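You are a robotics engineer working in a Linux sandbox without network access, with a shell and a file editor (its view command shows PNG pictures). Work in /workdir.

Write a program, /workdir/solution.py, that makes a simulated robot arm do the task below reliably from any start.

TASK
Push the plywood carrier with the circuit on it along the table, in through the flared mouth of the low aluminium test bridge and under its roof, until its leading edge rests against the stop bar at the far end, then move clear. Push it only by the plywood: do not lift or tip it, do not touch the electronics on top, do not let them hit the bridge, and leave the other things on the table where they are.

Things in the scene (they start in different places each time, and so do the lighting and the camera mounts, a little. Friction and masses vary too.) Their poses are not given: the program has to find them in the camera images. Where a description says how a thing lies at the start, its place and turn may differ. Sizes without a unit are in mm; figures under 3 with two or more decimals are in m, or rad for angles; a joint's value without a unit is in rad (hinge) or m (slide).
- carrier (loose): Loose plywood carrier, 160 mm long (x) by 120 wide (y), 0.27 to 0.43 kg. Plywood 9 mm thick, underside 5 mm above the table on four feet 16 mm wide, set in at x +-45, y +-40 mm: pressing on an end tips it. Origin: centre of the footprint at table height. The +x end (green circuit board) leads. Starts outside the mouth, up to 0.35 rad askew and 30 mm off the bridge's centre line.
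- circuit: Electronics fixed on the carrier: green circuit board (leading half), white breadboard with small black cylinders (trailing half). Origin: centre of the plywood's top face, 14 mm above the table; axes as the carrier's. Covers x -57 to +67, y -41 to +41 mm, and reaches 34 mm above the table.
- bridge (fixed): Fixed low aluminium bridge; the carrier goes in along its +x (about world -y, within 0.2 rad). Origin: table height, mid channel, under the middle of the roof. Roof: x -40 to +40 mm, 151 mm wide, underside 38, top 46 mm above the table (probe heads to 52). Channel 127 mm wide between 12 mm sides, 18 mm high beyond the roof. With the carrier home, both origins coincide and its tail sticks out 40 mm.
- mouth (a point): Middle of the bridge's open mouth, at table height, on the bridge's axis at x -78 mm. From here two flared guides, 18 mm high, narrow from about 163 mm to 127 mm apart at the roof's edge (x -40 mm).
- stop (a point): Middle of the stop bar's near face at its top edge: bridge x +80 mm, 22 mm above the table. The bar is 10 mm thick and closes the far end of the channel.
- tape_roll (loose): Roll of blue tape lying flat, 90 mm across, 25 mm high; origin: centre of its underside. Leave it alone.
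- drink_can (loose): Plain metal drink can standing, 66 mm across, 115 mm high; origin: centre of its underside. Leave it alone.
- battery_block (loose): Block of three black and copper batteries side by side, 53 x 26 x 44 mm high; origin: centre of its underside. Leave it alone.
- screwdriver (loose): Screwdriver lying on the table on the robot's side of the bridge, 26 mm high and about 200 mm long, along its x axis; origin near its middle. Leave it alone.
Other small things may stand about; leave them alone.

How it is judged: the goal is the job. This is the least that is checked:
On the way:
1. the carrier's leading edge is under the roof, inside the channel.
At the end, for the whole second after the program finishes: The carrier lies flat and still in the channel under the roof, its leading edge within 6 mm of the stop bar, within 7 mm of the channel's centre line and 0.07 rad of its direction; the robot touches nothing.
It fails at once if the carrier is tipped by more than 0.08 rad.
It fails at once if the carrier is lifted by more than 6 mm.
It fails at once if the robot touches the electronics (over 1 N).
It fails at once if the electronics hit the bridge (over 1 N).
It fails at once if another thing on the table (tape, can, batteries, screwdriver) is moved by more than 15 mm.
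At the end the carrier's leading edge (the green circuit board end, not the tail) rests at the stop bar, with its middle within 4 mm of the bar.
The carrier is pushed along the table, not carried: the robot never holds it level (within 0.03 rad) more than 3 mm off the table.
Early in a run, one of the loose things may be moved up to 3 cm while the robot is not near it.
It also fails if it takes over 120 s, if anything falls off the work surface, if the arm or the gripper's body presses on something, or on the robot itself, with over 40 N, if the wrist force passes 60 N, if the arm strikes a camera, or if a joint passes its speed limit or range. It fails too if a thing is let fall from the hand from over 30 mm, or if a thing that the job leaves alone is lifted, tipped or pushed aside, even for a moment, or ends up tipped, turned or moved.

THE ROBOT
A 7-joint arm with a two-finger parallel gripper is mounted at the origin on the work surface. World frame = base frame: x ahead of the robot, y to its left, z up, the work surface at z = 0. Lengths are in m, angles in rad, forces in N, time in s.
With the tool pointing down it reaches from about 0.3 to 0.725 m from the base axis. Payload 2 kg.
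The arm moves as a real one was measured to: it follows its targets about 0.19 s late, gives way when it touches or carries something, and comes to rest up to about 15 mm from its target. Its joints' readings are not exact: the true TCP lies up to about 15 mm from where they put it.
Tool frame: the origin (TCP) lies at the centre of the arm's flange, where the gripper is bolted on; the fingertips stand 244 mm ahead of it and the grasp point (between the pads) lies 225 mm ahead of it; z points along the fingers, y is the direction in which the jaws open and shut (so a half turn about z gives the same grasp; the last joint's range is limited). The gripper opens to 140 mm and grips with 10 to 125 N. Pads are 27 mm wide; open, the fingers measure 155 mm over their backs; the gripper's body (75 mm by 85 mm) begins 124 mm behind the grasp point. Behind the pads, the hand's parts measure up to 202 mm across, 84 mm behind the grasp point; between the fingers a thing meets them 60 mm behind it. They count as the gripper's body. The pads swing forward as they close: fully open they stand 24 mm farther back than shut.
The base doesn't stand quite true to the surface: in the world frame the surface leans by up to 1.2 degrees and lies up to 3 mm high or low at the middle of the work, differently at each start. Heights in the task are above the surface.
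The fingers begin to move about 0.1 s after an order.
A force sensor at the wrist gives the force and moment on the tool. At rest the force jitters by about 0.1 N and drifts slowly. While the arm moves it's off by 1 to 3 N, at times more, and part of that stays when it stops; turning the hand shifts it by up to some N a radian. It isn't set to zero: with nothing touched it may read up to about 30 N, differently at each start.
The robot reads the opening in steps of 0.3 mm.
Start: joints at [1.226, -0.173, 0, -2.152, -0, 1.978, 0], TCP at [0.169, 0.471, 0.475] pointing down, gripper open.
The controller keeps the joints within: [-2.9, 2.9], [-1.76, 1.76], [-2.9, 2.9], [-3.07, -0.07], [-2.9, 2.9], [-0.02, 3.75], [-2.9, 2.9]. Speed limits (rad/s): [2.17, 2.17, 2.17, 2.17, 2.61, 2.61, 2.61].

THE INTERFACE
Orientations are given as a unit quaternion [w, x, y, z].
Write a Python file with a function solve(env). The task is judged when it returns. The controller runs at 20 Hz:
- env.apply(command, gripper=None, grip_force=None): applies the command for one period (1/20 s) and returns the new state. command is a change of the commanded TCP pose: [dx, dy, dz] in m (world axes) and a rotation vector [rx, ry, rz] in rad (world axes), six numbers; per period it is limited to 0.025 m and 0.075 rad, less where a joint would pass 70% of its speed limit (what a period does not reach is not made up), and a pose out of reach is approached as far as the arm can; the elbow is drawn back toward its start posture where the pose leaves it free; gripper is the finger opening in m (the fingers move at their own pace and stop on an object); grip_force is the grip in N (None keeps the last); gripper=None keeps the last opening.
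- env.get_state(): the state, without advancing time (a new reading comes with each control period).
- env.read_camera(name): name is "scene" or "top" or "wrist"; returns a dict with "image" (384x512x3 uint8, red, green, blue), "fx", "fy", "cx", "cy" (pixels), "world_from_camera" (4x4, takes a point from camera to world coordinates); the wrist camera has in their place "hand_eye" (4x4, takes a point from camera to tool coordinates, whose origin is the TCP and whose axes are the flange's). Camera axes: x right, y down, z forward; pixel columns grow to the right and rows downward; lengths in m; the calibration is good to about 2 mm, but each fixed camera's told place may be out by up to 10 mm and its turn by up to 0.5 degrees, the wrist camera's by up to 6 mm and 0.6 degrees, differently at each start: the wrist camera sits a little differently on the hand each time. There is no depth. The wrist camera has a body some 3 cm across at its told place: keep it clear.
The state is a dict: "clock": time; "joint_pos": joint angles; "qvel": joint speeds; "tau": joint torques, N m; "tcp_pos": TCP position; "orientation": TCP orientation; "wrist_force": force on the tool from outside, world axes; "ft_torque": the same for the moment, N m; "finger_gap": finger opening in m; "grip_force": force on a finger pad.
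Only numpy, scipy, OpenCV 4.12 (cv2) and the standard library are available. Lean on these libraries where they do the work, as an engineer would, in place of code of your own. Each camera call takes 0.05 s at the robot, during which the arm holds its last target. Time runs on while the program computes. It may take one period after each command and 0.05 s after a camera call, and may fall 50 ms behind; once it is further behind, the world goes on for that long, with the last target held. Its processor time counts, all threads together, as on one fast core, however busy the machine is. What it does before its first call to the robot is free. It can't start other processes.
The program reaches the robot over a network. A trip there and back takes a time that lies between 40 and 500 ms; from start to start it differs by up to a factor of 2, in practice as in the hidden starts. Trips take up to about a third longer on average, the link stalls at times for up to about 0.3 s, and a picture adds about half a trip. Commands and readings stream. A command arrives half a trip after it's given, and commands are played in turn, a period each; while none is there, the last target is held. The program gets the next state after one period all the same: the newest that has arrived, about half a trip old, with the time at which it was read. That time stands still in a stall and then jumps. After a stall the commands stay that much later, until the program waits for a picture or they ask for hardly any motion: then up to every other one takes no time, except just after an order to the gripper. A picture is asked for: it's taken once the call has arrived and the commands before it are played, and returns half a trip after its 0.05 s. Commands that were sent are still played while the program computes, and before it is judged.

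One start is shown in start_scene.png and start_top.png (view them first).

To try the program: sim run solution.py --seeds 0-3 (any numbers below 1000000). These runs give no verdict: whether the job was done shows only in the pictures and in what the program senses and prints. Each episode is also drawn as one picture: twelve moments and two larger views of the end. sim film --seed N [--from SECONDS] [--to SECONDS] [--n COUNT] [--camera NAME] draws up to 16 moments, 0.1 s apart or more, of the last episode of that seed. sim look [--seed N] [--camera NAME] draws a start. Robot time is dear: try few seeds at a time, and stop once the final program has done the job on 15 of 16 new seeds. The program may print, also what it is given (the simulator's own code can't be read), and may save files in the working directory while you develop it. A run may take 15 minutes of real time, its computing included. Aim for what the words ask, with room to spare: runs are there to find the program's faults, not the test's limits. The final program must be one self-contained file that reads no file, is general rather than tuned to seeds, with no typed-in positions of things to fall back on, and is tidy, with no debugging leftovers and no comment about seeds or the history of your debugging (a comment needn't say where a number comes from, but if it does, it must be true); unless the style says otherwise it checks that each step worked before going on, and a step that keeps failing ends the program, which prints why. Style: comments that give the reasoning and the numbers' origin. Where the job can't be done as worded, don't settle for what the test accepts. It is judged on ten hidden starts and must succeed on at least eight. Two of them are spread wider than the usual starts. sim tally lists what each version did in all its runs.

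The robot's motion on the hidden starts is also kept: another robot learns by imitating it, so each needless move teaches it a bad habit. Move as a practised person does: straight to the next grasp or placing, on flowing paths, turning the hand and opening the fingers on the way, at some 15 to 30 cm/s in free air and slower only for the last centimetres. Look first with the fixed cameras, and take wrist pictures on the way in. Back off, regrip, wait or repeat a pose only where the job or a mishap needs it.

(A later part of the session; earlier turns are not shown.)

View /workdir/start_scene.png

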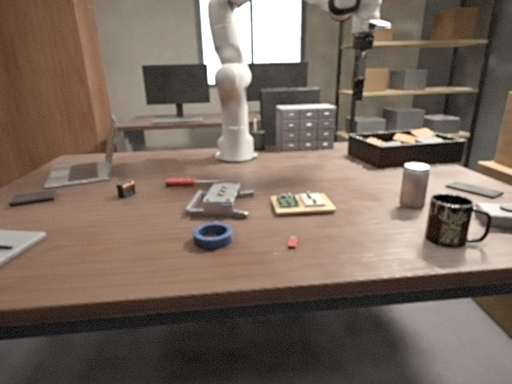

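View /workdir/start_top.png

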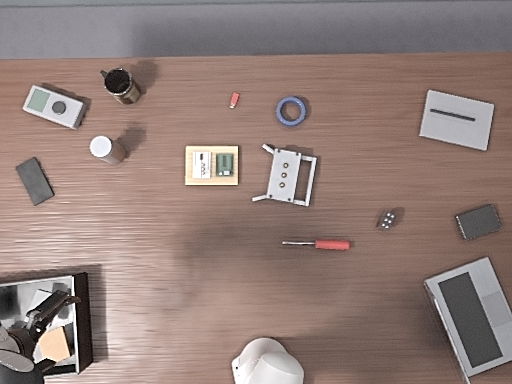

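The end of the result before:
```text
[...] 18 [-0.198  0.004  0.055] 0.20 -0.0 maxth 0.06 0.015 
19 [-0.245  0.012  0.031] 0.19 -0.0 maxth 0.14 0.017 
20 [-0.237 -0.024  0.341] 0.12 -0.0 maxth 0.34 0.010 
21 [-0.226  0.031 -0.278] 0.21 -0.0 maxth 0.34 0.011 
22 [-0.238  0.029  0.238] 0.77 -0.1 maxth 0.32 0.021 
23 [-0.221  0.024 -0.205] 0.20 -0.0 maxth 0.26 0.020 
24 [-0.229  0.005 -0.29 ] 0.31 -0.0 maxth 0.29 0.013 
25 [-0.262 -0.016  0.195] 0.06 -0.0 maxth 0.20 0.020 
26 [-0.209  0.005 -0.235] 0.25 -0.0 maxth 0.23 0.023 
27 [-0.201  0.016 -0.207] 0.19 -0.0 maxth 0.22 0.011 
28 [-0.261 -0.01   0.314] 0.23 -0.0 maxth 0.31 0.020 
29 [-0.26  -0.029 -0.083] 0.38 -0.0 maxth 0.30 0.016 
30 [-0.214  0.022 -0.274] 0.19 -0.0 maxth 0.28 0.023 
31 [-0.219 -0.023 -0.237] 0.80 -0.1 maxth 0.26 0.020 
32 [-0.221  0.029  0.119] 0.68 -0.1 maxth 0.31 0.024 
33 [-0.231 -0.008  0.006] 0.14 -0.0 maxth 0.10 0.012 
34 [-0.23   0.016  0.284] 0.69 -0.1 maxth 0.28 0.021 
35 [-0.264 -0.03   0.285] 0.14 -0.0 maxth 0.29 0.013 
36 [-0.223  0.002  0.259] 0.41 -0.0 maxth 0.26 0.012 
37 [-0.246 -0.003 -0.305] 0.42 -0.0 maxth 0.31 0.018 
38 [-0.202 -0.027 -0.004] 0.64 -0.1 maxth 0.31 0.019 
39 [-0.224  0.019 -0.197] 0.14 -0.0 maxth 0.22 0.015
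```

```bash
cd /workdir; cat > solution.py <<'E'
"""Push the plywood carrier under the test bridge until it rests at the stop bar."""
from dataclasses import dataclass

import cv2
import numpy as np
from scipy.interpolate import BSpline
from scipy.ndimage import gaussian_filter1d, map_coordinates
from scipy.optimize import least_squares
from scipy.spatial.transform import Rotation

cv2.setNumThreads(1)

HALF_L, HALF_W, PLY_TOP = 0.080, 0.060, 0.014
ROOF_HALF_L, ROOF_HALF_W, ROOF_TOP = 0.040, 0.0755, 0.046
CHANNEL_HALF, MOUTH_HALF, MOUTH_X = 0.0635, 0.0815, -0.078
WALL, WALL_TOP = 0.012, 0.018
PAD_HALF = 0.0135
DT = 0.05
PUSH_GAP = 0.090
LOOK_HEIGHT = 0.075
SKIM = 0.003
STANDOFF = 0.016
UP = np.array([0.0, 0.0, 1.0])


class Failure(Exception):
    """A step that did not work; the message says why."""


def turn(angle):
    c, s = np.cos(angle), np.sin(angle)
    return np.array([[c, -s], [s, c]])


def place(pose, points):
    return np.asarray(points) @ turn(pose[2]).T + pose[:2]


def compose(a, b):
    return np.r_[place(a, b[:2]), a[2] + b[2]]


def relative(a, b):
    return np.r_[(b[:2] - a[:2]) @ turn(a[2]), (b[2] - a[2] + np.pi) % (2 * np.pi) - np.pi]


def inverse(pose):
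    return relative(pose, np.zeros(3))


def box(x0, x1, y0, y1):
    return np.array([[x0, y0], [x1, y0], [x1, y1], [x0, y1]])


def guide(side):
    root, tip = np.array([-ROOF_HALF_L, CHANNEL_HALF]), np.array([MOUTH_X, MOUTH_HALF])
    along = (root - tip) / np.linalg.norm(root - tip)
    out = WALL * np.array([-along[1], along[0]])
    return (np.array([tip, root, root + out, tip + out]) * [1, side])[::side]


def edge_points(outline, z, which=range(4)):
    rows = []
    for i in which:
        a, b = outline[i], outline[(i + 1) % 4]
        length = np.linalg.norm(b - a)
        along = (b - a) / length
        rows += [[*(a + s * along), z, *along, 0] for s in np.arange(0.004, length - 0.003, 0.004)]
    return rows


@dataclass
class Model:
    name: str
    height: float
    patches: list
    edges: np.ndarray
    channel: int


TABLE_RGB, ALUMINIUM_RGB = (150, 115, 105), (205, 205, 205)
PLYWOOD = box(-HALF_L, HALF_L, -HALF_W, HALF_W)
ROOF = box(-ROOF_HALF_L, ROOF_HALF_L, -ROOF_HALF_W, ROOF_HALF_W)
FAR_END = box(ROOF_HALF_L, HALF_L + 0.010, -ROOF_HALF_W, ROOF_HALF_W)
CARRIER = Model(
    "carrier", PLY_TOP,
    [(PLYWOOD, (240, 220, 175)),
     (box(-0.057, -0.003, -0.041, 0.041), (230, 230, 230)),
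     (box(0.015, 0.067, -0.035, 0.035), (90, 130, 105))],
    np.array(edge_points(PLYWOOD, PLY_TOP)), 1)
BRIDGE = Model(
    "bridge", 0.035,
    [(FAR_END, ALUMINIUM_RGB), (box(ROOF_HALF_L, HALF_L, -CHANNEL_HALF, CHANNEL_HALF), TABLE_RGB),
     (guide(1), ALUMINIUM_RGB), (guide(-1), ALUMINIUM_RGB), (ROOF, ALUMINIUM_RGB)],
    np.array(edge_points(ROOF, ROOF_TOP) + edge_points(FAR_END, WALL_TOP, (0, 2))
             + edge_points(guide(1), WALL_TOP, (0, 2)) + edge_points(guide(-1), WALL_TOP, (0, 2))), 2)


@dataclass
class Table:
    point: np.ndarray
    tilt: Rotation

    def at(self, xy, height=0.0):
        normal = self.tilt.apply(UP)
        z = self.point[2] - (np.asarray(xy[:2]) - self.point[:2]) @ normal[:2] / normal[2]
        return np.array([xy[0], xy[1], z + height])

    def height_of(self, point):
        return point[2] - self.at(point)[2]


LEVEL = Table(np.zeros(3), Rotation.identity())


class View:
    def __init__(self, shot, world_from_camera, last_row=None):
        self.image = shot["image"]
        self.eye = world_from_camera[:3, 3]
        lens = np.array([[shot["fx"], 0, shot["cx"]], [0, shot["fy"], shot["cy"]], [0, 0, 1]])
        self.matrix = lens @ np.linalg.inv(world_from_camera)[:3]
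        self.last_row = last_row or len(self.image)

    def project(self, points):
        return cv2.perspectiveTransform(points[None], self.matrix)[0]

    def from_above(self, centre, half, z, cell):
        corner = centre - half
        world_from_cell = np.array([[cell, 0, corner[0]], [0, cell, corner[1]], [0, 0, z], [0, 0, 1]])
        size = tuple(np.round(2 * half / cell).astype(int) + 1)
        return cv2.warpPerspective(self.image[:self.last_row], self.matrix @ world_from_cell, size,
                                   flags=cv2.INTER_LINEAR | cv2.WARP_INVERSE_MAP, borderValue=TABLE_RGB)


def opponent_colours(rgb):
    mix = np.float32([[1 / 3, 1 / 3, 1 / 3], [3, -3, 0], [0, 2, -2]])
    return cv2.transform(np.log(rgb.astype(np.float32) + 20), mix)


def search(view, model, guess, spread, angle_spread, table=LEVEL):
    cell, radius = 0.005, 23
    half = np.broadcast_to(spread, 2)
    picture = opponent_colours(
        view.from_above(guess[:2], half + radius * cell, table.at(guess, model.height)[2], cell))
    best_score, best = -1.0, None
    for angle in guess[2] + np.arange(-angle_spread, angle_spread + 0.01, 0.1):
        template = np.full((2 * radius + 1, 2 * radius + 1, 3), TABLE_RGB, np.uint8)
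        for outline, colour in model.patches:
            corners = np.round((outline @ turn(angle).T / cell + radius) * 16).astype(np.int32)
            cv2.fillConvexPoly(template, corners, colour, cv2.LINE_AA, shift=4)
        scores = cv2.matchTemplate(picture, opponent_colours(template), cv2.TM_CCOEFF_NORMED)
        _, score, _, spot = cv2.minMaxLoc(scores)
        if score > best_score:
            best_score, best = score, np.r_[guess[:2] - half + cell * np.array(spot), angle]
    return best


def find_edges(grey, pixels, normals, reach):
    steps = np.arange(-reach - 0.5, reach + 0.6, 0.25)
    line = pixels[:, None] + steps[:, None] * normals[:, None]
    profile = map_coordinates(grey, [line[..., 1], line[..., 0]], order=1, mode="nearest")
    fall, steps = profile[:, :-4] - profile[:, 4:], steps[2:-2]
    best, peak = fall.argmax(1), fall.max(1)
    weight = np.clip(fall - peak[:, None] / 2, 1e-6, None) * (abs(steps - steps[best][:, None]) <= 1.5)
    found = (peak > 6) & (best > 0) & (best < len(steps) - 1)
    return pixels + normals * (weight @ steps / weight.sum(1))[:, None], found


def fit(view, model, pose, table=LEVEL, free=3, under=None):
    grey = cv2.GaussianBlur(view.image[:, :, model.channel].astype(np.float32), (0, 0), 0.7)
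    points, along = model.edges[:, :3], model.edges[:, 3:]
    lean = table.tilt.as_rotvec()[:2]
    params = np.r_[pose, table.at(pose)[2], lean]

    def in_world(p, pts):
        rotation = Rotation.from_rotvec([p[4], p[5], 0]) * Rotation.from_rotvec(p[2] * UP)
        return rotation.apply(pts) + p[[0, 1, 3]]

    for reach in (0.012, 0.006, 0.003):
        world = in_world(params, points)
        pixels = view.project(world)
        tangent = view.project(in_world(params, points + 1e-3 * along)) - pixels
        per_mm = np.linalg.norm(tangent, axis=1, keepdims=True)
        normals = tangent[:, ::-1] * [-1, 1] / per_mm
        reach = max(2.0, 1e3 * reach * np.median(per_mm))
        visible = np.all((pixels > 4) & (pixels < [grey.shape[1] - 4, view.last_row - 4]), axis=1)
        if under is not None:
            share = (ROOF_TOP - PLY_TOP) / (view.eye[2] - world[:, 2:])
            at_roof = place(inverse(under), (world + share * (view.eye - world))[:, :2])
            visible &= at_roof[:, 0] < -ROOF_HALF_L - 0.008
        hits, found = find_edges(grey, pixels, normals, reach)
        use = visible & found
        if use.sum() < 25:
            raise Failure(f"too little of the {model.name} is in view")

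        def residuals(values):
            p = np.r_[values, params[free:]]
            misfit = np.sum((view.project(in_world(p, points[use])) - hits[use]) * normals[use], axis=1)
            return np.r_[misfit, (p[4:] - lean) / 0.05]

        result = least_squares(residuals, params[:free], loss="cauchy", f_scale=max(0.4, reach / 6),
                               x_scale=0.01, max_nfev=12, ftol=1e-4)
        params[:free] = result.x
    agree = np.sum(abs(result.fun[:-2]) < 1.0) / visible.sum()
    print("  fit", model.name, params.round(4), visible.sum(), round(agree, 2))
    if agree < 0.5:
        raise Failure(f"the {model.name}'s outline does not match the picture")
    return params[:3], Table(params[[0, 1, 3]], Rotation.from_rotvec([*params[4:], 0]))


FEET = box(-0.045, 0.045, -0.040, 0.040)
FLANKS = np.array([[x, y] for x in (0.08, 0.06, 0.04, 0.02) for y in (-HALF_W, HALF_W)])
SAFE_FRICTION, SAFE_LEVER = 0.3, 0.042


def clearance(path):
    c, s = np.cos(path[:, 2:]), np.sin(path[:, 2:])
    x = path[:, :1] + c * FLANKS[:, 0] - s * FLANKS[:, 1]
    y = abs(path[:, 1:2] + s * FLANKS[:, 0] + c * FLANKS[:, 1])
    slope = (MOUTH_HALF - CHANNEL_HALF) / (-ROOF_HALF_L - MOUTH_X)
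    flare = (MOUTH_HALF - slope * (x - MOUTH_X) - y) / np.hypot(1, slope)
    return np.maximum.reduce([MOUTH_X - x - 0.012, flare - 0.010, CHANNEL_HALF - y - 0.003]).min(1)


def demand(path):
    step = np.diff(path, axis=0)
    heading = path[:-1, 2] + step[:, 2] / 2
    c, s = np.cos(heading), np.sin(heading)
    vx = (c * step[:, 0] + s * step[:, 1])[:, None] - step[:, 2:] * FEET[:, 1]
    vy = (c * step[:, 1] - s * step[:, 0])[:, None] + step[:, 2:] * FEET[:, 0]
    speed = np.hypot(vx, vy) + 1e-9
    fx, fy = vx / speed, vy / speed
    forward = np.maximum(fx.sum(1), 0.1)
    moment = ((FEET[:, 0] + HALF_L) * fy - FEET[:, 1] * fx).sum(1)
    return np.r_[fy.sum(1) / forward / SAFE_FRICTION, moment / forward / SAFE_LEVER]


def plan_push(start):
    u = np.linspace(0, 1, 33)
    basis = BSpline.design_matrix(u, np.r_[0, 0, 0, np.linspace(0, 1, 6), 1, 1, 1], 3).toarray()
    lined_up_at = max(-0.100, start[0] / 2)

    def path_of(values):
        knots = np.vstack([start[1:], values.reshape(-1, 2), np.zeros((2, 2))])
        return np.c_[start[0] + u * (lined_up_at - start[0]), basis @ knots]

    def cost(values):
        path = path_of(values)
        need = demand(path)
        return np.r_[0.3 * need, 3 * np.maximum(abs(need) - 0.8, 0), np.minimum(clearance(path), 0) / 0.003]

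    guess = np.outer(np.linspace(1, 0, 7)[1:-1] ** 2, start[1:]).ravel()
    path = path_of(least_squares(cost, guess, x_scale=np.tile([0.01, 0.1], 5), max_nfev=30, ftol=1e-3).x)
    print("  plan", start.round(4), abs(demand(path)).max().round(2), clearance(path).min().round(4))
    return np.vstack([path, np.zeros(3)])


def pointing_down(heading):
    return Rotation.from_euler("xz", [np.pi, heading + np.pi])


def finger_length(gap):
    return 0.244 - 0.1 * (np.sqrt(1 - 0.049 ** 2) - np.sqrt(1 - (gap / 0.2 - 0.049) ** 2))


def timed(points, limit, accel):
    """Sample index of each period along a polyline, under speed limits per point."""
    step = np.linalg.norm(np.diff(points, axis=0), axis=1)
    speed = np.array(np.broadcast_to(limit, len(points)), float)
    speed[[0, -1]] = np.minimum(speed[[0, -1]], 0.01)
    for i in range(len(step)):
        speed[i + 1] = min(speed[i + 1], np.sqrt(speed[i] ** 2 + 2 * accel * step[i]))
    for i in reversed(range(len(step))):
        speed[i] = min(speed[i], np.sqrt(speed[i + 1] ** 2 + 2 * accel * step[i]))
    clock = np.r_[0, np.cumsum(2 * step / (speed[1:] + speed[:-1]))]
    periods = np.linspace(0, clock[-1], int(np.ceil(clock[-1] / DT)) + 1)[1:]
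    return np.interp(periods, clock, np.arange(len(points)))


def sample(points, index):
    return np.column_stack([np.interp(index, np.arange(len(points)), column) for column in points.T])


class Arm:
    def __init__(self, env):
        self.env = env
        self.state = env.get_state()
        self.gap = PUSH_GAP
        self.target, self.target_rotation = self.flange()
        self.history = []

    def flange(self):
        w, x, y, z = self.state["orientation"]
        return np.array(self.state["tcp_pos"]), Rotation.from_quat([x, y, z, w])

    def tip(self):
        position, rotation = self.flange()
        return position + rotation.apply(finger_length(self.gap) * UP)

    def target_tip(self):
        return self.target + self.target_rotation.apply(finger_length(self.gap) * UP)

    def hand_pose(self):
        ahead = -self.flange()[1].as_matrix()[:, 0]
        return np.r_[self.tip()[:2], np.arctan2(ahead[1], ahead[0])]

    def force(self):
        return np.array(self.state["wrist_force"])

    def send(self, tip, rotation):
        target = tip - rotation.apply(finger_length(self.gap) * UP)
        command = np.r_[target - self.target, (rotation * self.target_rotation.inv()).as_rotvec()]
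        before = self.state["clock"]
        self.state = self.env.apply(command, gripper=self.gap)
        self.target, self.target_rotation = target, rotation
        fresh = self.state["clock"] > before
        if fresh:
            self.history.append((self.tip(), self.force()))
        return fresh

    def glide(self, via, rotation, limit=0.28, turn_by=1.0):
        """Bezier"""
        knots = np.vstack([self.target_tip(), via])
        degree = len(knots) - 1
        u = np.linspace(0, 1, 120)
        curve = BSpline(np.repeat([0, 1], degree + 1), knots, degree)(u)
        first = self.target_rotation
        swing = (rotation * first.inv()).as_rotvec()
        length = np.r_[0, np.cumsum(np.linalg.norm(np.diff(curve, axis=0), axis=1))]
        share = np.clip(length / length[-1] / turn_by, 0, 1)
        share = share * share * (3 - 2 * share)
        speed = limit(curve) if callable(limit) else limit
        speed = np.minimum(speed, 0.7 * turn_by * length[-1] / (np.linalg.norm(swing) + 1e-6))
        for *tip, k in sample(np.c_[curve, share], timed(curve, speed, 0.6)):
            self.send(np.array(tip), Rotation.from_rotvec(k * swing) * first)

    def look(self, name):
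        shot = self.env.read_camera(name)
        self.state = self.env.get_state()
        if name != "wrist":
            return View(shot, shot["world_from_camera"])
        position, rotation = self.flange()
        world_from_tool = np.eye(4)
        world_from_tool[:3, :3], world_from_tool[:3, 3] = rotation.as_matrix(), position
        view = View(shot, world_from_tool @ shot["hand_eye"])
        pad_corner = self.tip() + rotation.apply([-PAD_HALF, 0, 0])
        view.last_row = int(view.project(pad_corner[None])[0, 1]) - 4
        return view

    def felt(self, direction, zero, threshold):
        (tip_a, force_a), (tip_b, force_b) = self.history[-3], self.history[-1]
        resisted = min((zero - force_a) @ direction, (zero - force_b) @ direction) > threshold
        return resisted and (tip_b - tip_a) @ direction < 0.0005


def hover(arm, carrier, table):
    goal = table.at(place(carrier, [-HALF_L - PAD_HALF - STANDOFF, 0]), LOOK_HEIGHT)
    start = arm.target_tip()
    above = np.r_[goal[:2], max(goal[2], start[2])]
    arm.glide([above, goal], table.tilt * pointing_down(carrier[2]), turn_by=0.85)


def touch_down(arm, pose, table):
    spot = table.at(pose)
    rotation = table.tilt * pointing_down(pose[2])
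    first = len(arm.history)
    arm.glide([spot + 0.04 * UP, spot + 0.03 * UP, spot - 0.004 * UP], rotation, turn_by=0.7,
              limit=lambda curve: np.clip(5 * (curve[:, 2] - spot[2]), 0.035, 0.2))
    depth = 0.004
    while True:
        zero = np.median([f for tip, f in arm.history[first:] if tip[2] > spot[2] + 0.010][-8:], axis=0)
        if arm.felt(-UP, zero, 2.5):
            break
        depth += 0.010 * DT
        if depth > 0.025:
            raise Failure("the table was not felt")
        arm.send(spot - depth * UP, rotation)
    print("  touch", round(table.height_of(arm.tip()), 4), depth)
    if table.height_of(arm.tip()) > 0.010:
        raise Failure("the fingers came down on something")
    return Table(arm.tip(), table.tilt), zero


def push(arm, poses, table, zero):
    weights = np.array([1, 1, 0.12])
    length = np.r_[0, np.cumsum(np.linalg.norm(np.diff(poses * weights, axis=0), axis=1))]
    along = np.arange(0, length[-1], 0.001)
    poses = np.column_stack([np.interp(along, length, c) for c in poses.T])
    poses = gaussian_filter1d(poses, 2, axis=0, mode="nearest")
    limit = np.interp(along, [0, 0.03, 0.06, along[-1] - 0.03, along[-1]], [0.05, 0.05, 0.08, 0.08, 0.03])
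    ahead = np.array([np.cos(poses[-1, 2]), np.sin(poses[-1, 2]), 0])
    route = sample(poses, timed(poses * weights, limit, 0.3))
    route = np.vstack([route, poses[-1] + np.outer(np.arange(1, 45) * 0.015 * DT, ahead)])
    trim = np.zeros(4)
    low = table.height_of(arm.target_tip())
    arm.dbg = (poses, table, zero, len(arm.history))
    for i, pose in enumerate(route):
        height = np.interp(i, [-1, 3], [low, SKIM])
        aim = pose + trim[:3]
        if not arm.send(table.at(aim, height + trim[3]), table.tilt * pointing_down(aim[2])):
            continue
        hand = arm.hand_pose()
        errors = hand - poses
        errors[:, 2] = (errors[:, 2] + np.pi) % (2 * np.pi) - np.pi
        nearest = np.argmin(np.linalg.norm(errors * weights, axis=1))
        error = np.r_[errors[nearest], table.height_of(arm.tip()) - SKIM]
        if nearest in (0, len(poses) - 1):
            error[:3] = 0
        if (arm.force() - zero)[2] > 3:
            error[3] = min(error[3], -0.002)
        trim = np.clip(trim - 1.0 * DT * error, -np.array([.008, .008, .04, .005]), [.008, .008, .04, .005])
        left = along[-1] - along[nearest]
        if arm.felt(ahead, zero, 6 if left < 0.012 else 10) or np.linalg.norm(arm.force() - zero) > 22:
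            print("  stopped", round(left, 4), (arm.force() - zero).round(1), trim.round(4))
            return True
    return False


def withdraw(arm, table):
    hand = arm.hand_pose()
    back = place(hand, [-0.025, 0])
    arm.glide([table.at(back, SKIM), table.at(back, SKIM), table.at(back, LOOK_HEIGHT + 0.02)], arm.target_rotation)


def solve(env):
    arm = Arm(env)
    top = arm.look("top")
    bridge, _ = fit(top, BRIDGE, search(top, BRIDGE, np.array([0.5, 0, -np.pi / 2]), (0.27, 0.40), 0.4))
    carrier, _ = fit(top, CARRIER, search(top, CARRIER, compose(bridge, np.array([-0.24, 0, 0])), 0.14, 0.7))
    hover(arm, carrier, LEVEL)
    top, wrist = arm.look("top"), arm.look("wrist")
    seen, _ = fit(top, CARRIER, search(top, CARRIER, carrier, 0.04, 0.3))
    carrier, table = fit(wrist, CARRIER, search(wrist, CARRIER, seen, 0.04, 0.1), free=6)
    start = relative(bridge, seen)
    bridge = compose(carrier, inverse(start))
    print("  bridge", bridge.round(4))
    grip = np.array([-HALF_L - PAD_HALF, 0, 0])
    poses = [compose(carrier, grip - [STANDOFF, 0, 0])] + [compose(compose(bridge, p), grip) for p in plan_push(start)]
    felt_table, zero = touch_down(arm, poses[0], table)
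    push(arm, np.array(poses), felt_table, zero)
    env.dbg = arm.dbg, arm.history
    withdraw(arm, felt_table)
    wrist = arm.look("wrist")
    bridge, t = fit(wrist, BRIDGE, bridge, table, free=4)
    carrier, _ = fit(wrist, CARRIER, bridge, t, under=bridge)
    print("  final", relative(bridge, carrier).round(4))
E
cat > dev/rec.py <<'E'
import sys,pickle,time,os,traceback
sys.path.insert(0,'/workdir')
import numpy as np
import solution
class Rec:
    def __init__(s,env): s.env=env; s.log=[]; s.pics=[]; s.dbg=None
    def get_state(s): return s.env.get_state()
    def apply(s,c,**k):
        st=s.env.apply(c,**k); s.log.append((np.array(c),k,st)); return st
    def read_camera(s,n):
        c=s.env.read_camera(n); s.pics.append((n,c,s.env.get_state(),len(s.log))); return c
def solve(env,fn=None):
    np.set_printoptions(suppress=True,linewidth=200)
    r=Rec(env); s0=env.get_state()
    try: (fn or solution.solve)(r)
    except Exception: traceback.print_exc(file=sys.stdout)
    d=r.dbg
    if d: (p,t,z,k),h=d; d=(p,t.point,t.tilt.as_rotvec(),z,k,h)
    name='dev/r_%08d.pkl'%(abs(int(r.pics[0][1]['fx']*1e5)))
    pickle.dump(dict(s0=s0,log=r.log,pics=r.pics,dbg=d),open(name,'wb')); print(name)
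E
sim run dev/rec.py --seeds 0
```

```text
seed 0: ran (14.21 s, 0.07 s of it while the program computed)
  peaks (forces smoothed over 0.04 s; joint_speed as a share of its limit): {'wrist_N': 8.23, 'joint_speed': 0.29}
  printed:
      fit bridge [ 0.5748 -0.0726 -1.7729  0.      0.      0.    ] 168 0.97
      fit carrier [ 0.6411  0.1316 -1.6101  0.      0.      0.    ] 136 0.98
      fit carrier [ 0.6414  0.1323 -1.6118  0.      0.      0.    ] 136 1.0
      fit carrier [ 0.6447  0.1306 -1.6024  0.0136  0.0028 -0.0247] 101 1.0
      bridge [ 0.58   -0.075  -1.7634]
      plan [-0.2141  0.0242  0.161 ] 0.8 -0.0004
      touch -0.0052 0.013500000000000009
      stopped 0.0 [1.1 6.6 2. ] [-0.0054  0.0027  0.0154 -0.0011]
      fit bridge [ 0.576  -0.0761 -1.7654  0.0197  0.0028 -0.0247] 132 0.77
      fit carrier [ 0.5729 -0.0749 -1.7627  0.0197  0.0028 -0.0247] 43 1.0
      final [-0.0005 -0.0032  0.0027]
    dev/r_38245146.pkl
seed 0 drawn, picture: /workdir/pics/film_3_0.png
1 run
```

View /workdir/pics/film_3_0.png

```bash
cd /workdir; cat > dev/show.py <<'E'
import sys,pickle; sys.path.insert(0,'/workdir')
import numpy as np,cv2
from solution import *
np.set_printoptions(precision=1,suppress=True,linewidth=200,floatmode='fixed')
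d=pickle.load(open(sys.argv[1],'rb')); ev=int(sys.argv[2]) if len(sys.argv)>2 else 2
def fl(s): w,x,y,z=s['orientation']; return s['tcp_pos'],Rotation.from_quat([x,y,z,w])
p,r=fl(d['s0']); p=p.copy()
poses,tp,tr,zero,k,h=d['dbg']; T=Table(tp,Rotation.from_rotvec(tr)); W=np.array([1,1,.12])
for i,(c,kw,s) in enumerate(d['log']):
    p=p+c[:3]; r=Rotation.from_rotvec(c[3:])*r; L=finger_length(kw['gripper'])
    P,R=fl(s); tip=P+R.apply(L*UP); ct=p+r.apply(L*UP); a=-R.as_matrix()[:,0]
    hand=np.r_[tip[:2],np.arctan2(a[1],a[0])]; e=hand-poses; n=np.argmin(np.linalg.norm(e*W,axis=1))
    if i%ev==0 and T.height_of(ct)<.08: print(i,'%.2f'%s['clock'],'h cmd %.1f meas %.1f'%(T.height_of(ct)*1e3,T.height_of(tip)*1e3),'n',n,'err',relative(poses[n],hand)*1e3,'lag',(tip-ct)[:2]*1e3,'rot',(R*r.inv()).as_rotvec()*1e3,'F',s['wrist_force']-zero)
ims=[c['image'][:,:,::-1] for n,c,s,k in d['pics']]
while len(ims)%2: ims.append(ims[0]*0)
cv2.imwrite('/tmp/m.png',np.vstack([np.hstack(ims[i:i+2]) for i in range(0,len(ims),2)]))
print([(n,k,s['clock']) for n,c,s,k in d['pics']])
E
python3 dev/show.py dev/r_38245146.pkl
```

View /tmp/m.png

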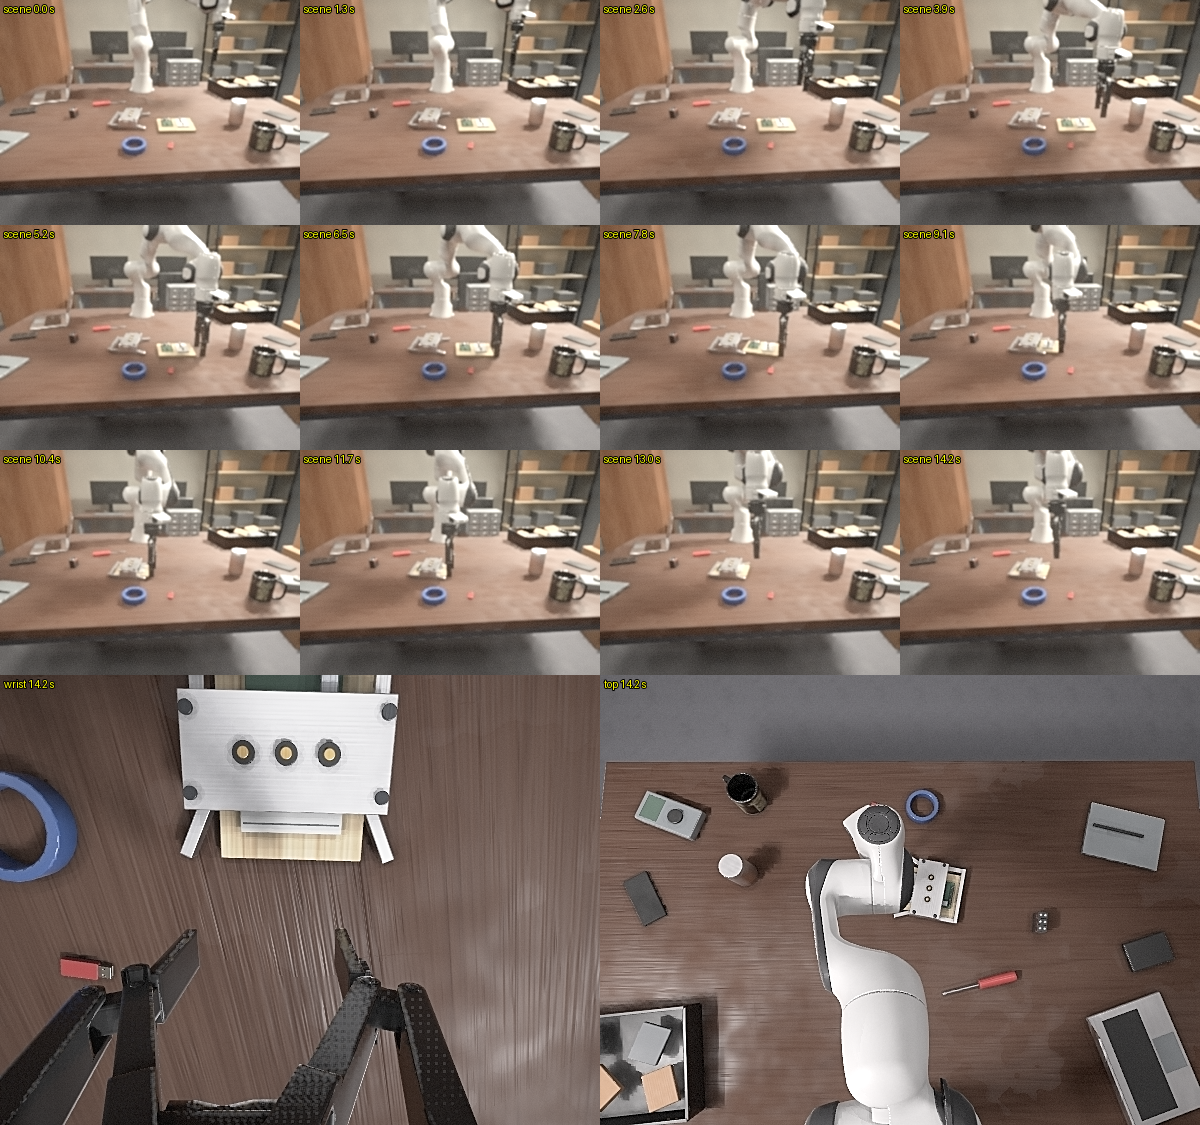

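```text
48 2.74 h cmd 74.3 meas 143.1 n 0 err [ -2.8 -42.1 -21.0] lag [-38.9   2.2] rot [-13.7  -1.8 -13.3] F [ 1.1  1.7 -1.3]
50 2.84 h cmd 68.0 meas 122.2 n 5 err [ -0.4 -26.4 -19.6] lag [-23.7  -4.8] rot [-15.8  -1.0 -11.9] F [ 0.5 -0.5  0.5]
52 3.52 h cmd 65.1 meas 66.1 n 5 err [ -0.2  -6.5 -12.8] lag [-4.0 -5.5] rot [-18.0   4.0  -5.2] F [-0.4  0.8 -0.1]
54 3.62 h cmd 58.4 meas 66.5 n 5 err [ -0.3  -6.1 -12.9] lag [-4.4 -5.2] rot [-17.8   5.1  -5.9] F [-0.6  0.6 -0.1]
56 3.72 h cmd 45.9 meas 66.5 n 5 err [ -0.2  -6.0 -13.1] lag [-5.5 -4.8] rot [-18.7  13.6  -8.8] F [-0.6  0.6 -0.2]
58 3.82 h cmd 30.8 meas 66.3 n 4 err [  0.3  -6.3 -12.9] lag [-6.3 -4.2] rot [-18.6  25.6 -12.1] F [0.1 0.5 0.2]
60 3.91 h cmd 20.9 meas 64.9 n 3 err [  0.4  -6.2 -12.8] lag [-6.3 -3.3] rot [-16.0  29.1 -13.0] F [-0.1  0.5  0.3]
62 4.03 h cmd 14.8 meas 58.0 n 2 err [ -0.2  -3.0 -13.1] lag [-3.1 -1.8] rot [-10.5  20.7 -13.2] F [-0.4  1.5  1.5]
64 4.11 h cmd 11.0 meas 47.9 n 1 err [ -0.2  -0.9 -13.3] lag [-1.0 -1.2] rot [ -6.9  12.2 -13.4] F [ 0.8 -0.0  1.2]
66 4.22 h cmd 7.5 meas 30.9 n 1 err [ -0.1  -1.3 -13.2] lag [-1.3 -1.2] rot [ -5.5   9.2 -13.3] F [ 0.3 -0.9 -0.0]
68 4.31 h cmd 4.1 meas 20.9 n 1 err [ -0.1  -2.3 -13.1] lag [-2.3 -1.2] rot [ -5.4  10.9 -13.1] F [-0.1  0.4 -1.6]
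70 4.42 h cmd 1.2 meas 12.6 n 0 err [  0.0  -2.9 -13.1] lag [-2.9 -0.7] rot [ -3.7  13.2 -13.1] F [-0.8  0.4 -0.9]
72 4.52 h cmd 0.2 meas 9.6 n 0 err [ -0.6  -2.9 -13.2] lag [-2.9 -0.1] rot [ -1.3  13.7 -13.2] F [-0.1  0.3 -0.4]
74 4.62 h cmd -0.8 meas 7.9 n 0 err [ -1.0  -2.6 -12.6] lag [-2.6  0.3] rot [  0.7  13.5 -12.6] F [-0.4  0.0  0.1]
76 4.72 h cmd -1.8 meas 6.1 n 0 err [ -1.1  -2.4 -11.2] lag [-2.4  0.4] rot [  1.8  13.2 -11.2] F [-0.1  0.4  0.2]
78 4.83 h cmd -2.8 meas 4.5 n 0 err [-1.1 -2.4 -9.5] lag [-2.3  0.4] rot [ 2.2 13.4 -9.4] F [-0.3  0.3 -0.4]
80 4.92 h cmd -3.8 meas 3.2 n 0 err [-1.0 -2.3 -7.6] lag [-2.3  0.3] rot [ 2.4 13.6 -7.5] F [-0.2  0.4  0.1]
82 5.02 h cmd -4.8 meas 2.3 n 0 err [-1.0 -2.3 -5.8] lag [-2.3  0.3] rot [ 2.6 13.7 -5.8] F [-0.3  0.1 -0.1]
84 5.12 h cmd -5.8 meas 1.3 n 0 err [-1.0 -2.3 -3.8] lag [-2.3  0.3] rot [ 2.8 13.8 -3.8] F [-1.1  0.2 -0.3]
86 5.22 h cmd -6.8 meas 0.4 n 0 err [-1.0 -2.3 -2.1] lag [-2.3  0.3] rot [ 3.1 13.8 -2.0] F [-0.1 -0.1  0.2]
88 5.33 h cmd -7.8 meas 0.0 n 0 err [-1.0 -2.2 -0.2] lag [-2.2  0.2] rot [ 3.0 13.8 -0.2] F [-2.3 -0.3  4.0]
90 5.42 h cmd -5.5 meas -0.0 n 0 err [-0.9 -2.2  1.5] lag [-2.2  1.8] rot [ 2.8 13.9  1.6] F [-2.6 -0.4  5.5]
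92 5.53 h cmd 0.5 meas -0.0 n 0 err [-0.8 -2.2  3.2] lag [-2.0  5.6] rot [ 2.7 14.0  3.2] F [-2.6 -0.7  6.1]
94 5.62 h cmd 3.6 meas -0.0 n 0 err [-0.7 -2.2  4.6] lag [-1.9 10.5] rot [ 2.8 14.1  4.6] F [-3.0 -0.4  6.7]
96 5.72 h cmd 3.9 meas 0.1 n 0 err [-0.6 -2.1  5.4] lag [-2.0 15.3] rot [ 3.5 14.3  9.3] F [-2.4  0.2  3.8]
98 5.82 h cmd 4.2 meas 0.2 n 0 err [-0.1 -1.8  5.0] lag [-3.9 18.0] rot [ 4.1 14.2 33.7] F [-0.4  0.8  0.3]
100 5.92 h cmd 4.5 meas 0.3 n 5 err [ 0.1 -0.1  2.0] lag [-4.7 16.3] rot [ 1.2 13.3 59.1] F [0.3 0.4 1.1]
102 6.02 h cmd 4.7 meas 0.5 n 10 err [ 0.1  1.9 -3.9] lag [-5.1 14.0] rot [-0.4 12.7 81.1] F [-0.4  0.9  0.3]
104 6.11 h cmd 5.0 meas 0.8 n 18 err [-1.9  2.8 -0.4] lag [-5.3 12.2] rot [ -0.6  12.2 101.3] F [-0.0  0.6  0.1]
106 6.22 h cmd 5.2 meas 1.1 n 24 err [-0.1  2.0 12.1] lag [-5.4 11.0] rot [ -0.5  11.3 113.2] F [ 0.3  0.2 -0.5]
108 6.32 h cmd 5.4 meas 1.1 n 27 err [0.4 1.5 8.7] lag [-6.8 13.0] rot [ -0.8  10.8 129.9] F [-0.1  1.0 -0.4]
110 6.42 h cmd 5.6 meas 1.2 n 31 err [0.0 0.4 6.1] lag [-8.5 15.8] rot [ -1.0  10.3 145.2] F [-0.1  2.0 -1.4]
112 6.53 h cmd 5.7 meas 1.2 n 35 err [ 0.5 -0.3 -2.9] lag [-10.1  18.3] rot [ -1.3  10.1 157.8] F [-0.0  0.8 -1.1]
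114 6.62 h cmd 5.9 meas 1.2 n 41 err [ 0.6 -1.5 -2.9] lag [-11.1  20.1] rot [ -1.5   9.8 168.4] F [ 0.1  1.6 -0.7]
116 6.72 h cmd 6.1 meas 1.6 n 47 err [ 1.3 -1.8 -7.0] lag [-11.2  21.4] rot [ -1.6   8.9 173.7] F [ 1.4  1.4 -0.4]
118 6.83 h cmd 6.2 meas 2.2 n 55 err [ 1.6 -2.1 -3.3] lag [-10.0  22.2] rot [ -2.2   7.3 171.7] F [ 1.8  1.1 -0.9]
120 6.92 h cmd 6.3 meas 3.0 n 63 err [ 2.3 -1.8 -0.8] lag [-6.5 23.1] rot [ -3.5   5.2 156.4] F [0.1 1.7 0.1]
122 7.03 h cmd 6.3 meas 3.6 n 72 err [ 2.6 -1.7  7.4] lag [ 0.1 23.2] rot [ -4.5   3.5 112.8] F [ 1.5  0.6 -0.9]
124 7.12 h cmd 6.2 meas 3.9 n 81 err [ 2.5 -1.5 16.5] lag [ 7.5 21.3] rot [-5.1  2.6 50.9] F [0.9 1.7 0.4]
126 7.22 h cmd 6.1 meas 3.9 n 88 err [ 2.4 -0.5 21.2] lag [14.6 19.3] rot [-5.1  2.2 -7.1] F [ 0.8  2.7 -0.9]
128 7.32 h cmd 6.0 meas 3.8 n 95 err [ 0.7  0.8 28.9] lag [21.2 17.8] rot [ -4.3   2.7 -53.7] F [2.0 2.4 0.3]
130 7.42 h cmd 5.9 meas 3.7 n 100 err [-0.0  2.3 26.9] lag [26.4 17.3] rot [ -3.2   2.1 -89.4] F [1.8 2.5 0.5]
132 7.53 h cmd 5.9 meas 3.8 n 104 err [-0.2  2.3 30.1] lag [29.7 18.7] rot [  -0.5    0.5 -110.0] F [2.9 2.8 0.5]
134 7.62 h cmd 5.8 meas 3.9 n 109 err [-0.9  1.6 36.7] lag [31.4 21.0] rot [   3.7   -0.5 -116.7] F [ 2.3  2.7 -0.2]
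136 7.72 h cmd 5.7 meas 3.9 n 115 err [-1.7  1.3 38.0] lag [32.5 23.8] rot [   7.8   -0.9 -117.4] F [2.4 3.0 0.5]
138 7.83 h cmd 5.6 meas 4.0 n 123 err [-1.8  1.4 35.3] lag [31.9 25.7] rot [  10.1   -0.8 -107.1] F [2.3 3.0 0.5]
140 7.92 h cmd 5.5 meas 4.1 n 130 err [-1.3  1.5 31.2] lag [31.1 28.4] rot [ 10.6  -0.6 -94.7] F [1.8 4.3 1.9]
142 8.02 h cmd 5.4 meas 4.1 n 138 err [-0.7  1.7 23.6] lag [28.2 31.3] rot [ 10.5  -0.5 -71.8] F [1.5 1.9 0.8]
144 8.12 h cmd 5.3 meas 4.2 n 146 err [ 0.6  1.6 15.6] lag [24.0 33.5] rot [ 10.3  -0.4 -45.8] F [1.1 2.9 1.5]
146 8.22 h cmd 5.1 meas 4.3 n 154 err [1.6 2.2 2.4] lag [20.7 35.3] rot [ 10.1  -0.1 -27.9] F [1.0 3.2 1.9]
148 8.32 h cmd 5.0 meas 4.3 n 163 err [  2.4   3.8 -18.0] lag [18.0 35.9] rot [  9.8   0.8 -19.2] F [1.3 1.1 1.7]
150 8.43 h cmd 4.9 meas 4.2 n 172 err [  3.3   5.6 -37.8] lag [16.3 35.3] rot [  9.6   2.2 -19.0] F [0.9 2.3 1.5]
152 8.53 h cmd 4.8 meas 4.2 n 184 err [  0.1   6.8 -47.1] lag [16.1 34.7] rot [  9.6   2.3 -21.7] F [1.4 3.8 0.5]
154 8.62 h cmd 4.7 meas 4.1 n 192 err [  0.0   6.6 -46.1] lag [16.5 34.6] rot [  9.6   2.3 -25.3] F [1.6 1.5 0.2]
156 8.72 h cmd 4.5 meas 4.1 n 199 err [  0.0   6.3 -44.6] lag [17.1 35.5] rot [  9.7   2.4 -28.4] F [1.8 2.7 2.1]
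158 8.82 h cmd 4.4 meas 4.1 n 207 err [  0.1   5.8 -41.6] lag [17.1 35.3] rot [  9.9   2.7 -29.8] F [ 1.5  3.5 -0.0]
160 8.93 h cmd 4.3 meas 4.0 n 215 err [ -0.4   5.1 -37.8] lag [17.1 35.6] rot [ 10.0   2.9 -30.1] F [0.8 2.9 2.0]
162 9.03 h cmd 4.2 meas 4.0 n 222 err [  0.4   4.4 -33.8] lag [16.6 34.7] rot [ 10.0   3.1 -29.7] F [1.1 2.7 2.2]
164 9.12 h cmd 4.1 meas 4.0 n 230 err [  0.4   3.6 -29.7] lag [15.9 32.5] rot [ 10.0   3.3 -28.9] F [1.5 3.0 2.2]
166 9.22 h cmd 4.0 meas 4.0 n 238 err [ -0.2   2.9 -26.0] lag [15.1 30.1] rot [ 10.0   3.6 -28.2] F [0.8 2.1 0.9]
168 9.32 h cmd 3.9 meas 4.0 n 246 err [  0.1   2.2 -22.0] lag [13.8 26.1] rot [ 10.0   3.9 -26.7] F [1.8 3.2 1.4]
170 9.41 h cmd 3.8 meas 3.9 n 252 err [ -0.2   1.7 -19.2] lag [13.1 23.9] rot [ 10.1   4.0 -25.9] F [0.7 2.8 2.4]
172 9.53 h cmd 3.7 meas 3.9 n 258 err [  0.2   1.0 -15.4] lag [11.6 19.2] rot [ 10.4   4.1 -24.0] F [1.4 3.0 1.0]
174 9.62 h cmd 3.7 meas 3.9 n 262 err [  0.3   0.5 -12.7] lag [10.7 16.8] rot [ 10.7   4.1 -22.8] F [2.1 2.8 1.9]
176 9.72 h cmd 3.6 meas 3.9 n 266 err [ -0.0  -0.0 -10.0] lag [ 9.8 14.7] rot [ 11.2   4.1 -21.2] F [1.0 2.6 0.9]
178 9.82 h cmd 3.5 meas 3.9 n 268 err [ 0.3 -0.4 -7.9] lag [ 9.3 14.0] rot [ 11.7   4.0 -20.1] F [1.7 2.7 1.5]
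180 9.92 h cmd 3.4 meas 3.9 n 270 err [-0.5 -0.7 -6.3] lag [ 9.0 14.3] rot [ 12.2   4.0 -19.3] F [1.2 3.1 1.7]
182 10.03 h cmd 3.3 meas 3.9 n 271 err [-0.4 -0.9 -4.8] lag [ 8.8 14.8] rot [ 12.6   4.0 -18.3] F [1.0 3.4 1.2]
184 10.12 h cmd 3.2 meas 3.9 n 272 err [-0.3 -1.1 -3.7] lag [ 8.6 15.3] rot [ 12.9   4.1 -17.7] F [1.4 3.7 1.6]
186 10.22 h cmd 3.1 meas 3.9 n 273 err [-0.1 -1.3 -2.9] lag [ 8.4 15.6] rot [ 13.0   4.2 -17.2] F [0.6 3.6 2.0]
188 10.32 h cmd 3.0 meas 3.9 n 274 err [ 0.4 -1.3 -2.4] lag [ 8.2 15.7] rot [ 13.1   4.4 -17.0] F [1.3 3.2 2.0]
190 10.42 h cmd 2.9 meas 3.9 n 276 err [-0.2 -1.4 -2.0] lag [ 8.0 15.8] rot [ 13.2   4.6 -16.9] F [0.9 3.4 2.3]
192 10.52 h cmd 2.8 meas 3.9 n 277 err [ 0.3 -1.4 -1.8] lag [ 7.8 15.8] rot [ 13.4   4.9 -16.8] F [1.0 3.4 1.9]
194 10.62 h cmd 2.7 meas 3.8 n 279 err [-0.1 -1.5 -1.7] lag [ 7.7 15.9] rot [ 13.6   5.1 -16.9] F [1.1 3.2 2.2]
196 10.72 h cmd 2.7 meas 3.8 n 281 err [-0.0 -1.5 -1.6] lag [ 7.5 16.0] rot [ 13.8   5.4 -17.0] F [1.1 3.2 2.3]
198 10.82 h cmd 2.6 meas 3.8 n 281 err [ 1.3 -1.5 -1.5] lag [ 7.6 16.1] rot [ 14.1   5.6 -16.9] F [0.7 3.0 2.2]
200 10.92 h cmd 2.5 meas 3.8 n 281 err [ 2.6 -1.4 -1.5] lag [ 7.7 16.4] rot [ 14.2   5.8 -16.8] F [1.2 3.5 2.2]
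202 11.02 h cmd 2.4 meas 3.8 n 281 err [ 4.0 -1.4 -1.4] lag [ 7.7 16.5] rot [ 14.4   6.0 -16.8] F [1.0 3.5 2.3]
204 11.12 h cmd 2.3 meas 3.8 n 281 err [ 5.5 -1.3 -1.5] lag [ 7.8 16.4] rot [ 14.6   6.0 -16.8] F [0.4 3.4 2.2]
206 11.22 h cmd 2.3 meas 3.8 n 281 err [ 6.2 -1.4 -1.1] lag [ 7.9 17.2] rot [ 15.2   5.9 -16.4] F [0.7 3.9 0.5]
208 11.32 h cmd 2.2 meas 3.8 n 281 err [ 6.3 -1.3 -1.1] lag [ 8.2 18.6] rot [ 15.8   5.4 -16.5] F [0.7 4.9 2.1]
210 11.43 h cmd 2.1 meas 3.8 n 281 err [ 6.3 -1.3 -1.0] lag [ 8.5 20.1] rot [ 16.6   5.0 -16.4] F [1.1 5.4 2.0]
212 11.52 h cmd 2.0 meas 3.8 n 281 err [ 6.3 -1.3 -0.9] lag [ 8.8 21.5] rot [ 17.3   4.8 -16.3] F [1.1 6.1 2.0]
214 11.61 h cmd 2.0 meas 3.8 n 281 err [ 6.4 -1.3 -0.9] lag [ 9.0 22.9] rot [ 18.0   4.5 -16.2] F [1.1 6.6 2.0]
216 11.72 h cmd 2.0 meas 3.8 n 281 err [ 6.4 -1.4 -0.2] lag [ 7.8 19.1] rot [ 18.8   4.2 -15.5] F [1.4 7.3 2.3]
218 11.82 h cmd 2.4 meas 3.8 n 281 err [ 6.5 -1.4 -0.1] lag [5.1 9.6] rot [ 19.6   3.8 -15.5] F [1.7 7.9 2.3]
220 11.93 h cmd 4.2 meas 3.8 n 281 err [ 6.5 -1.4 -0.1] lag [ 0.7 -5.4] rot [ 20.4   3.5 -15.4] F [1.6 7.7 2.1]
222 12.02 h cmd 17.9 meas 3.8 n 281 err [ 6.3 -1.5  0.0] lag [ -3.6 -20.0] rot [ 20.7   3.5 -15.3] F [1.7 5.5 1.8]
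224 12.12 h cmd 43.7 meas 3.8 n 281 err [ 5.9 -1.6  2.5] lag [ -4.7 -23.4] rot [ 19.9   3.6 -12.9] F [1.6 1.7 2.0]
226 12.22 h cmd 65.4 meas 3.8 n 281 err [ 4.5 -1.9 11.1] lag [ -5.0 -22.5] rot [16.2  3.6 -4.2] F [ 0.1 -0.9  0.1]
[('top', 0, 0.2083), ('top', 52, 3.1917), ('wrist', 52, 3.475), ('wrist', 233, 12.825)]
```

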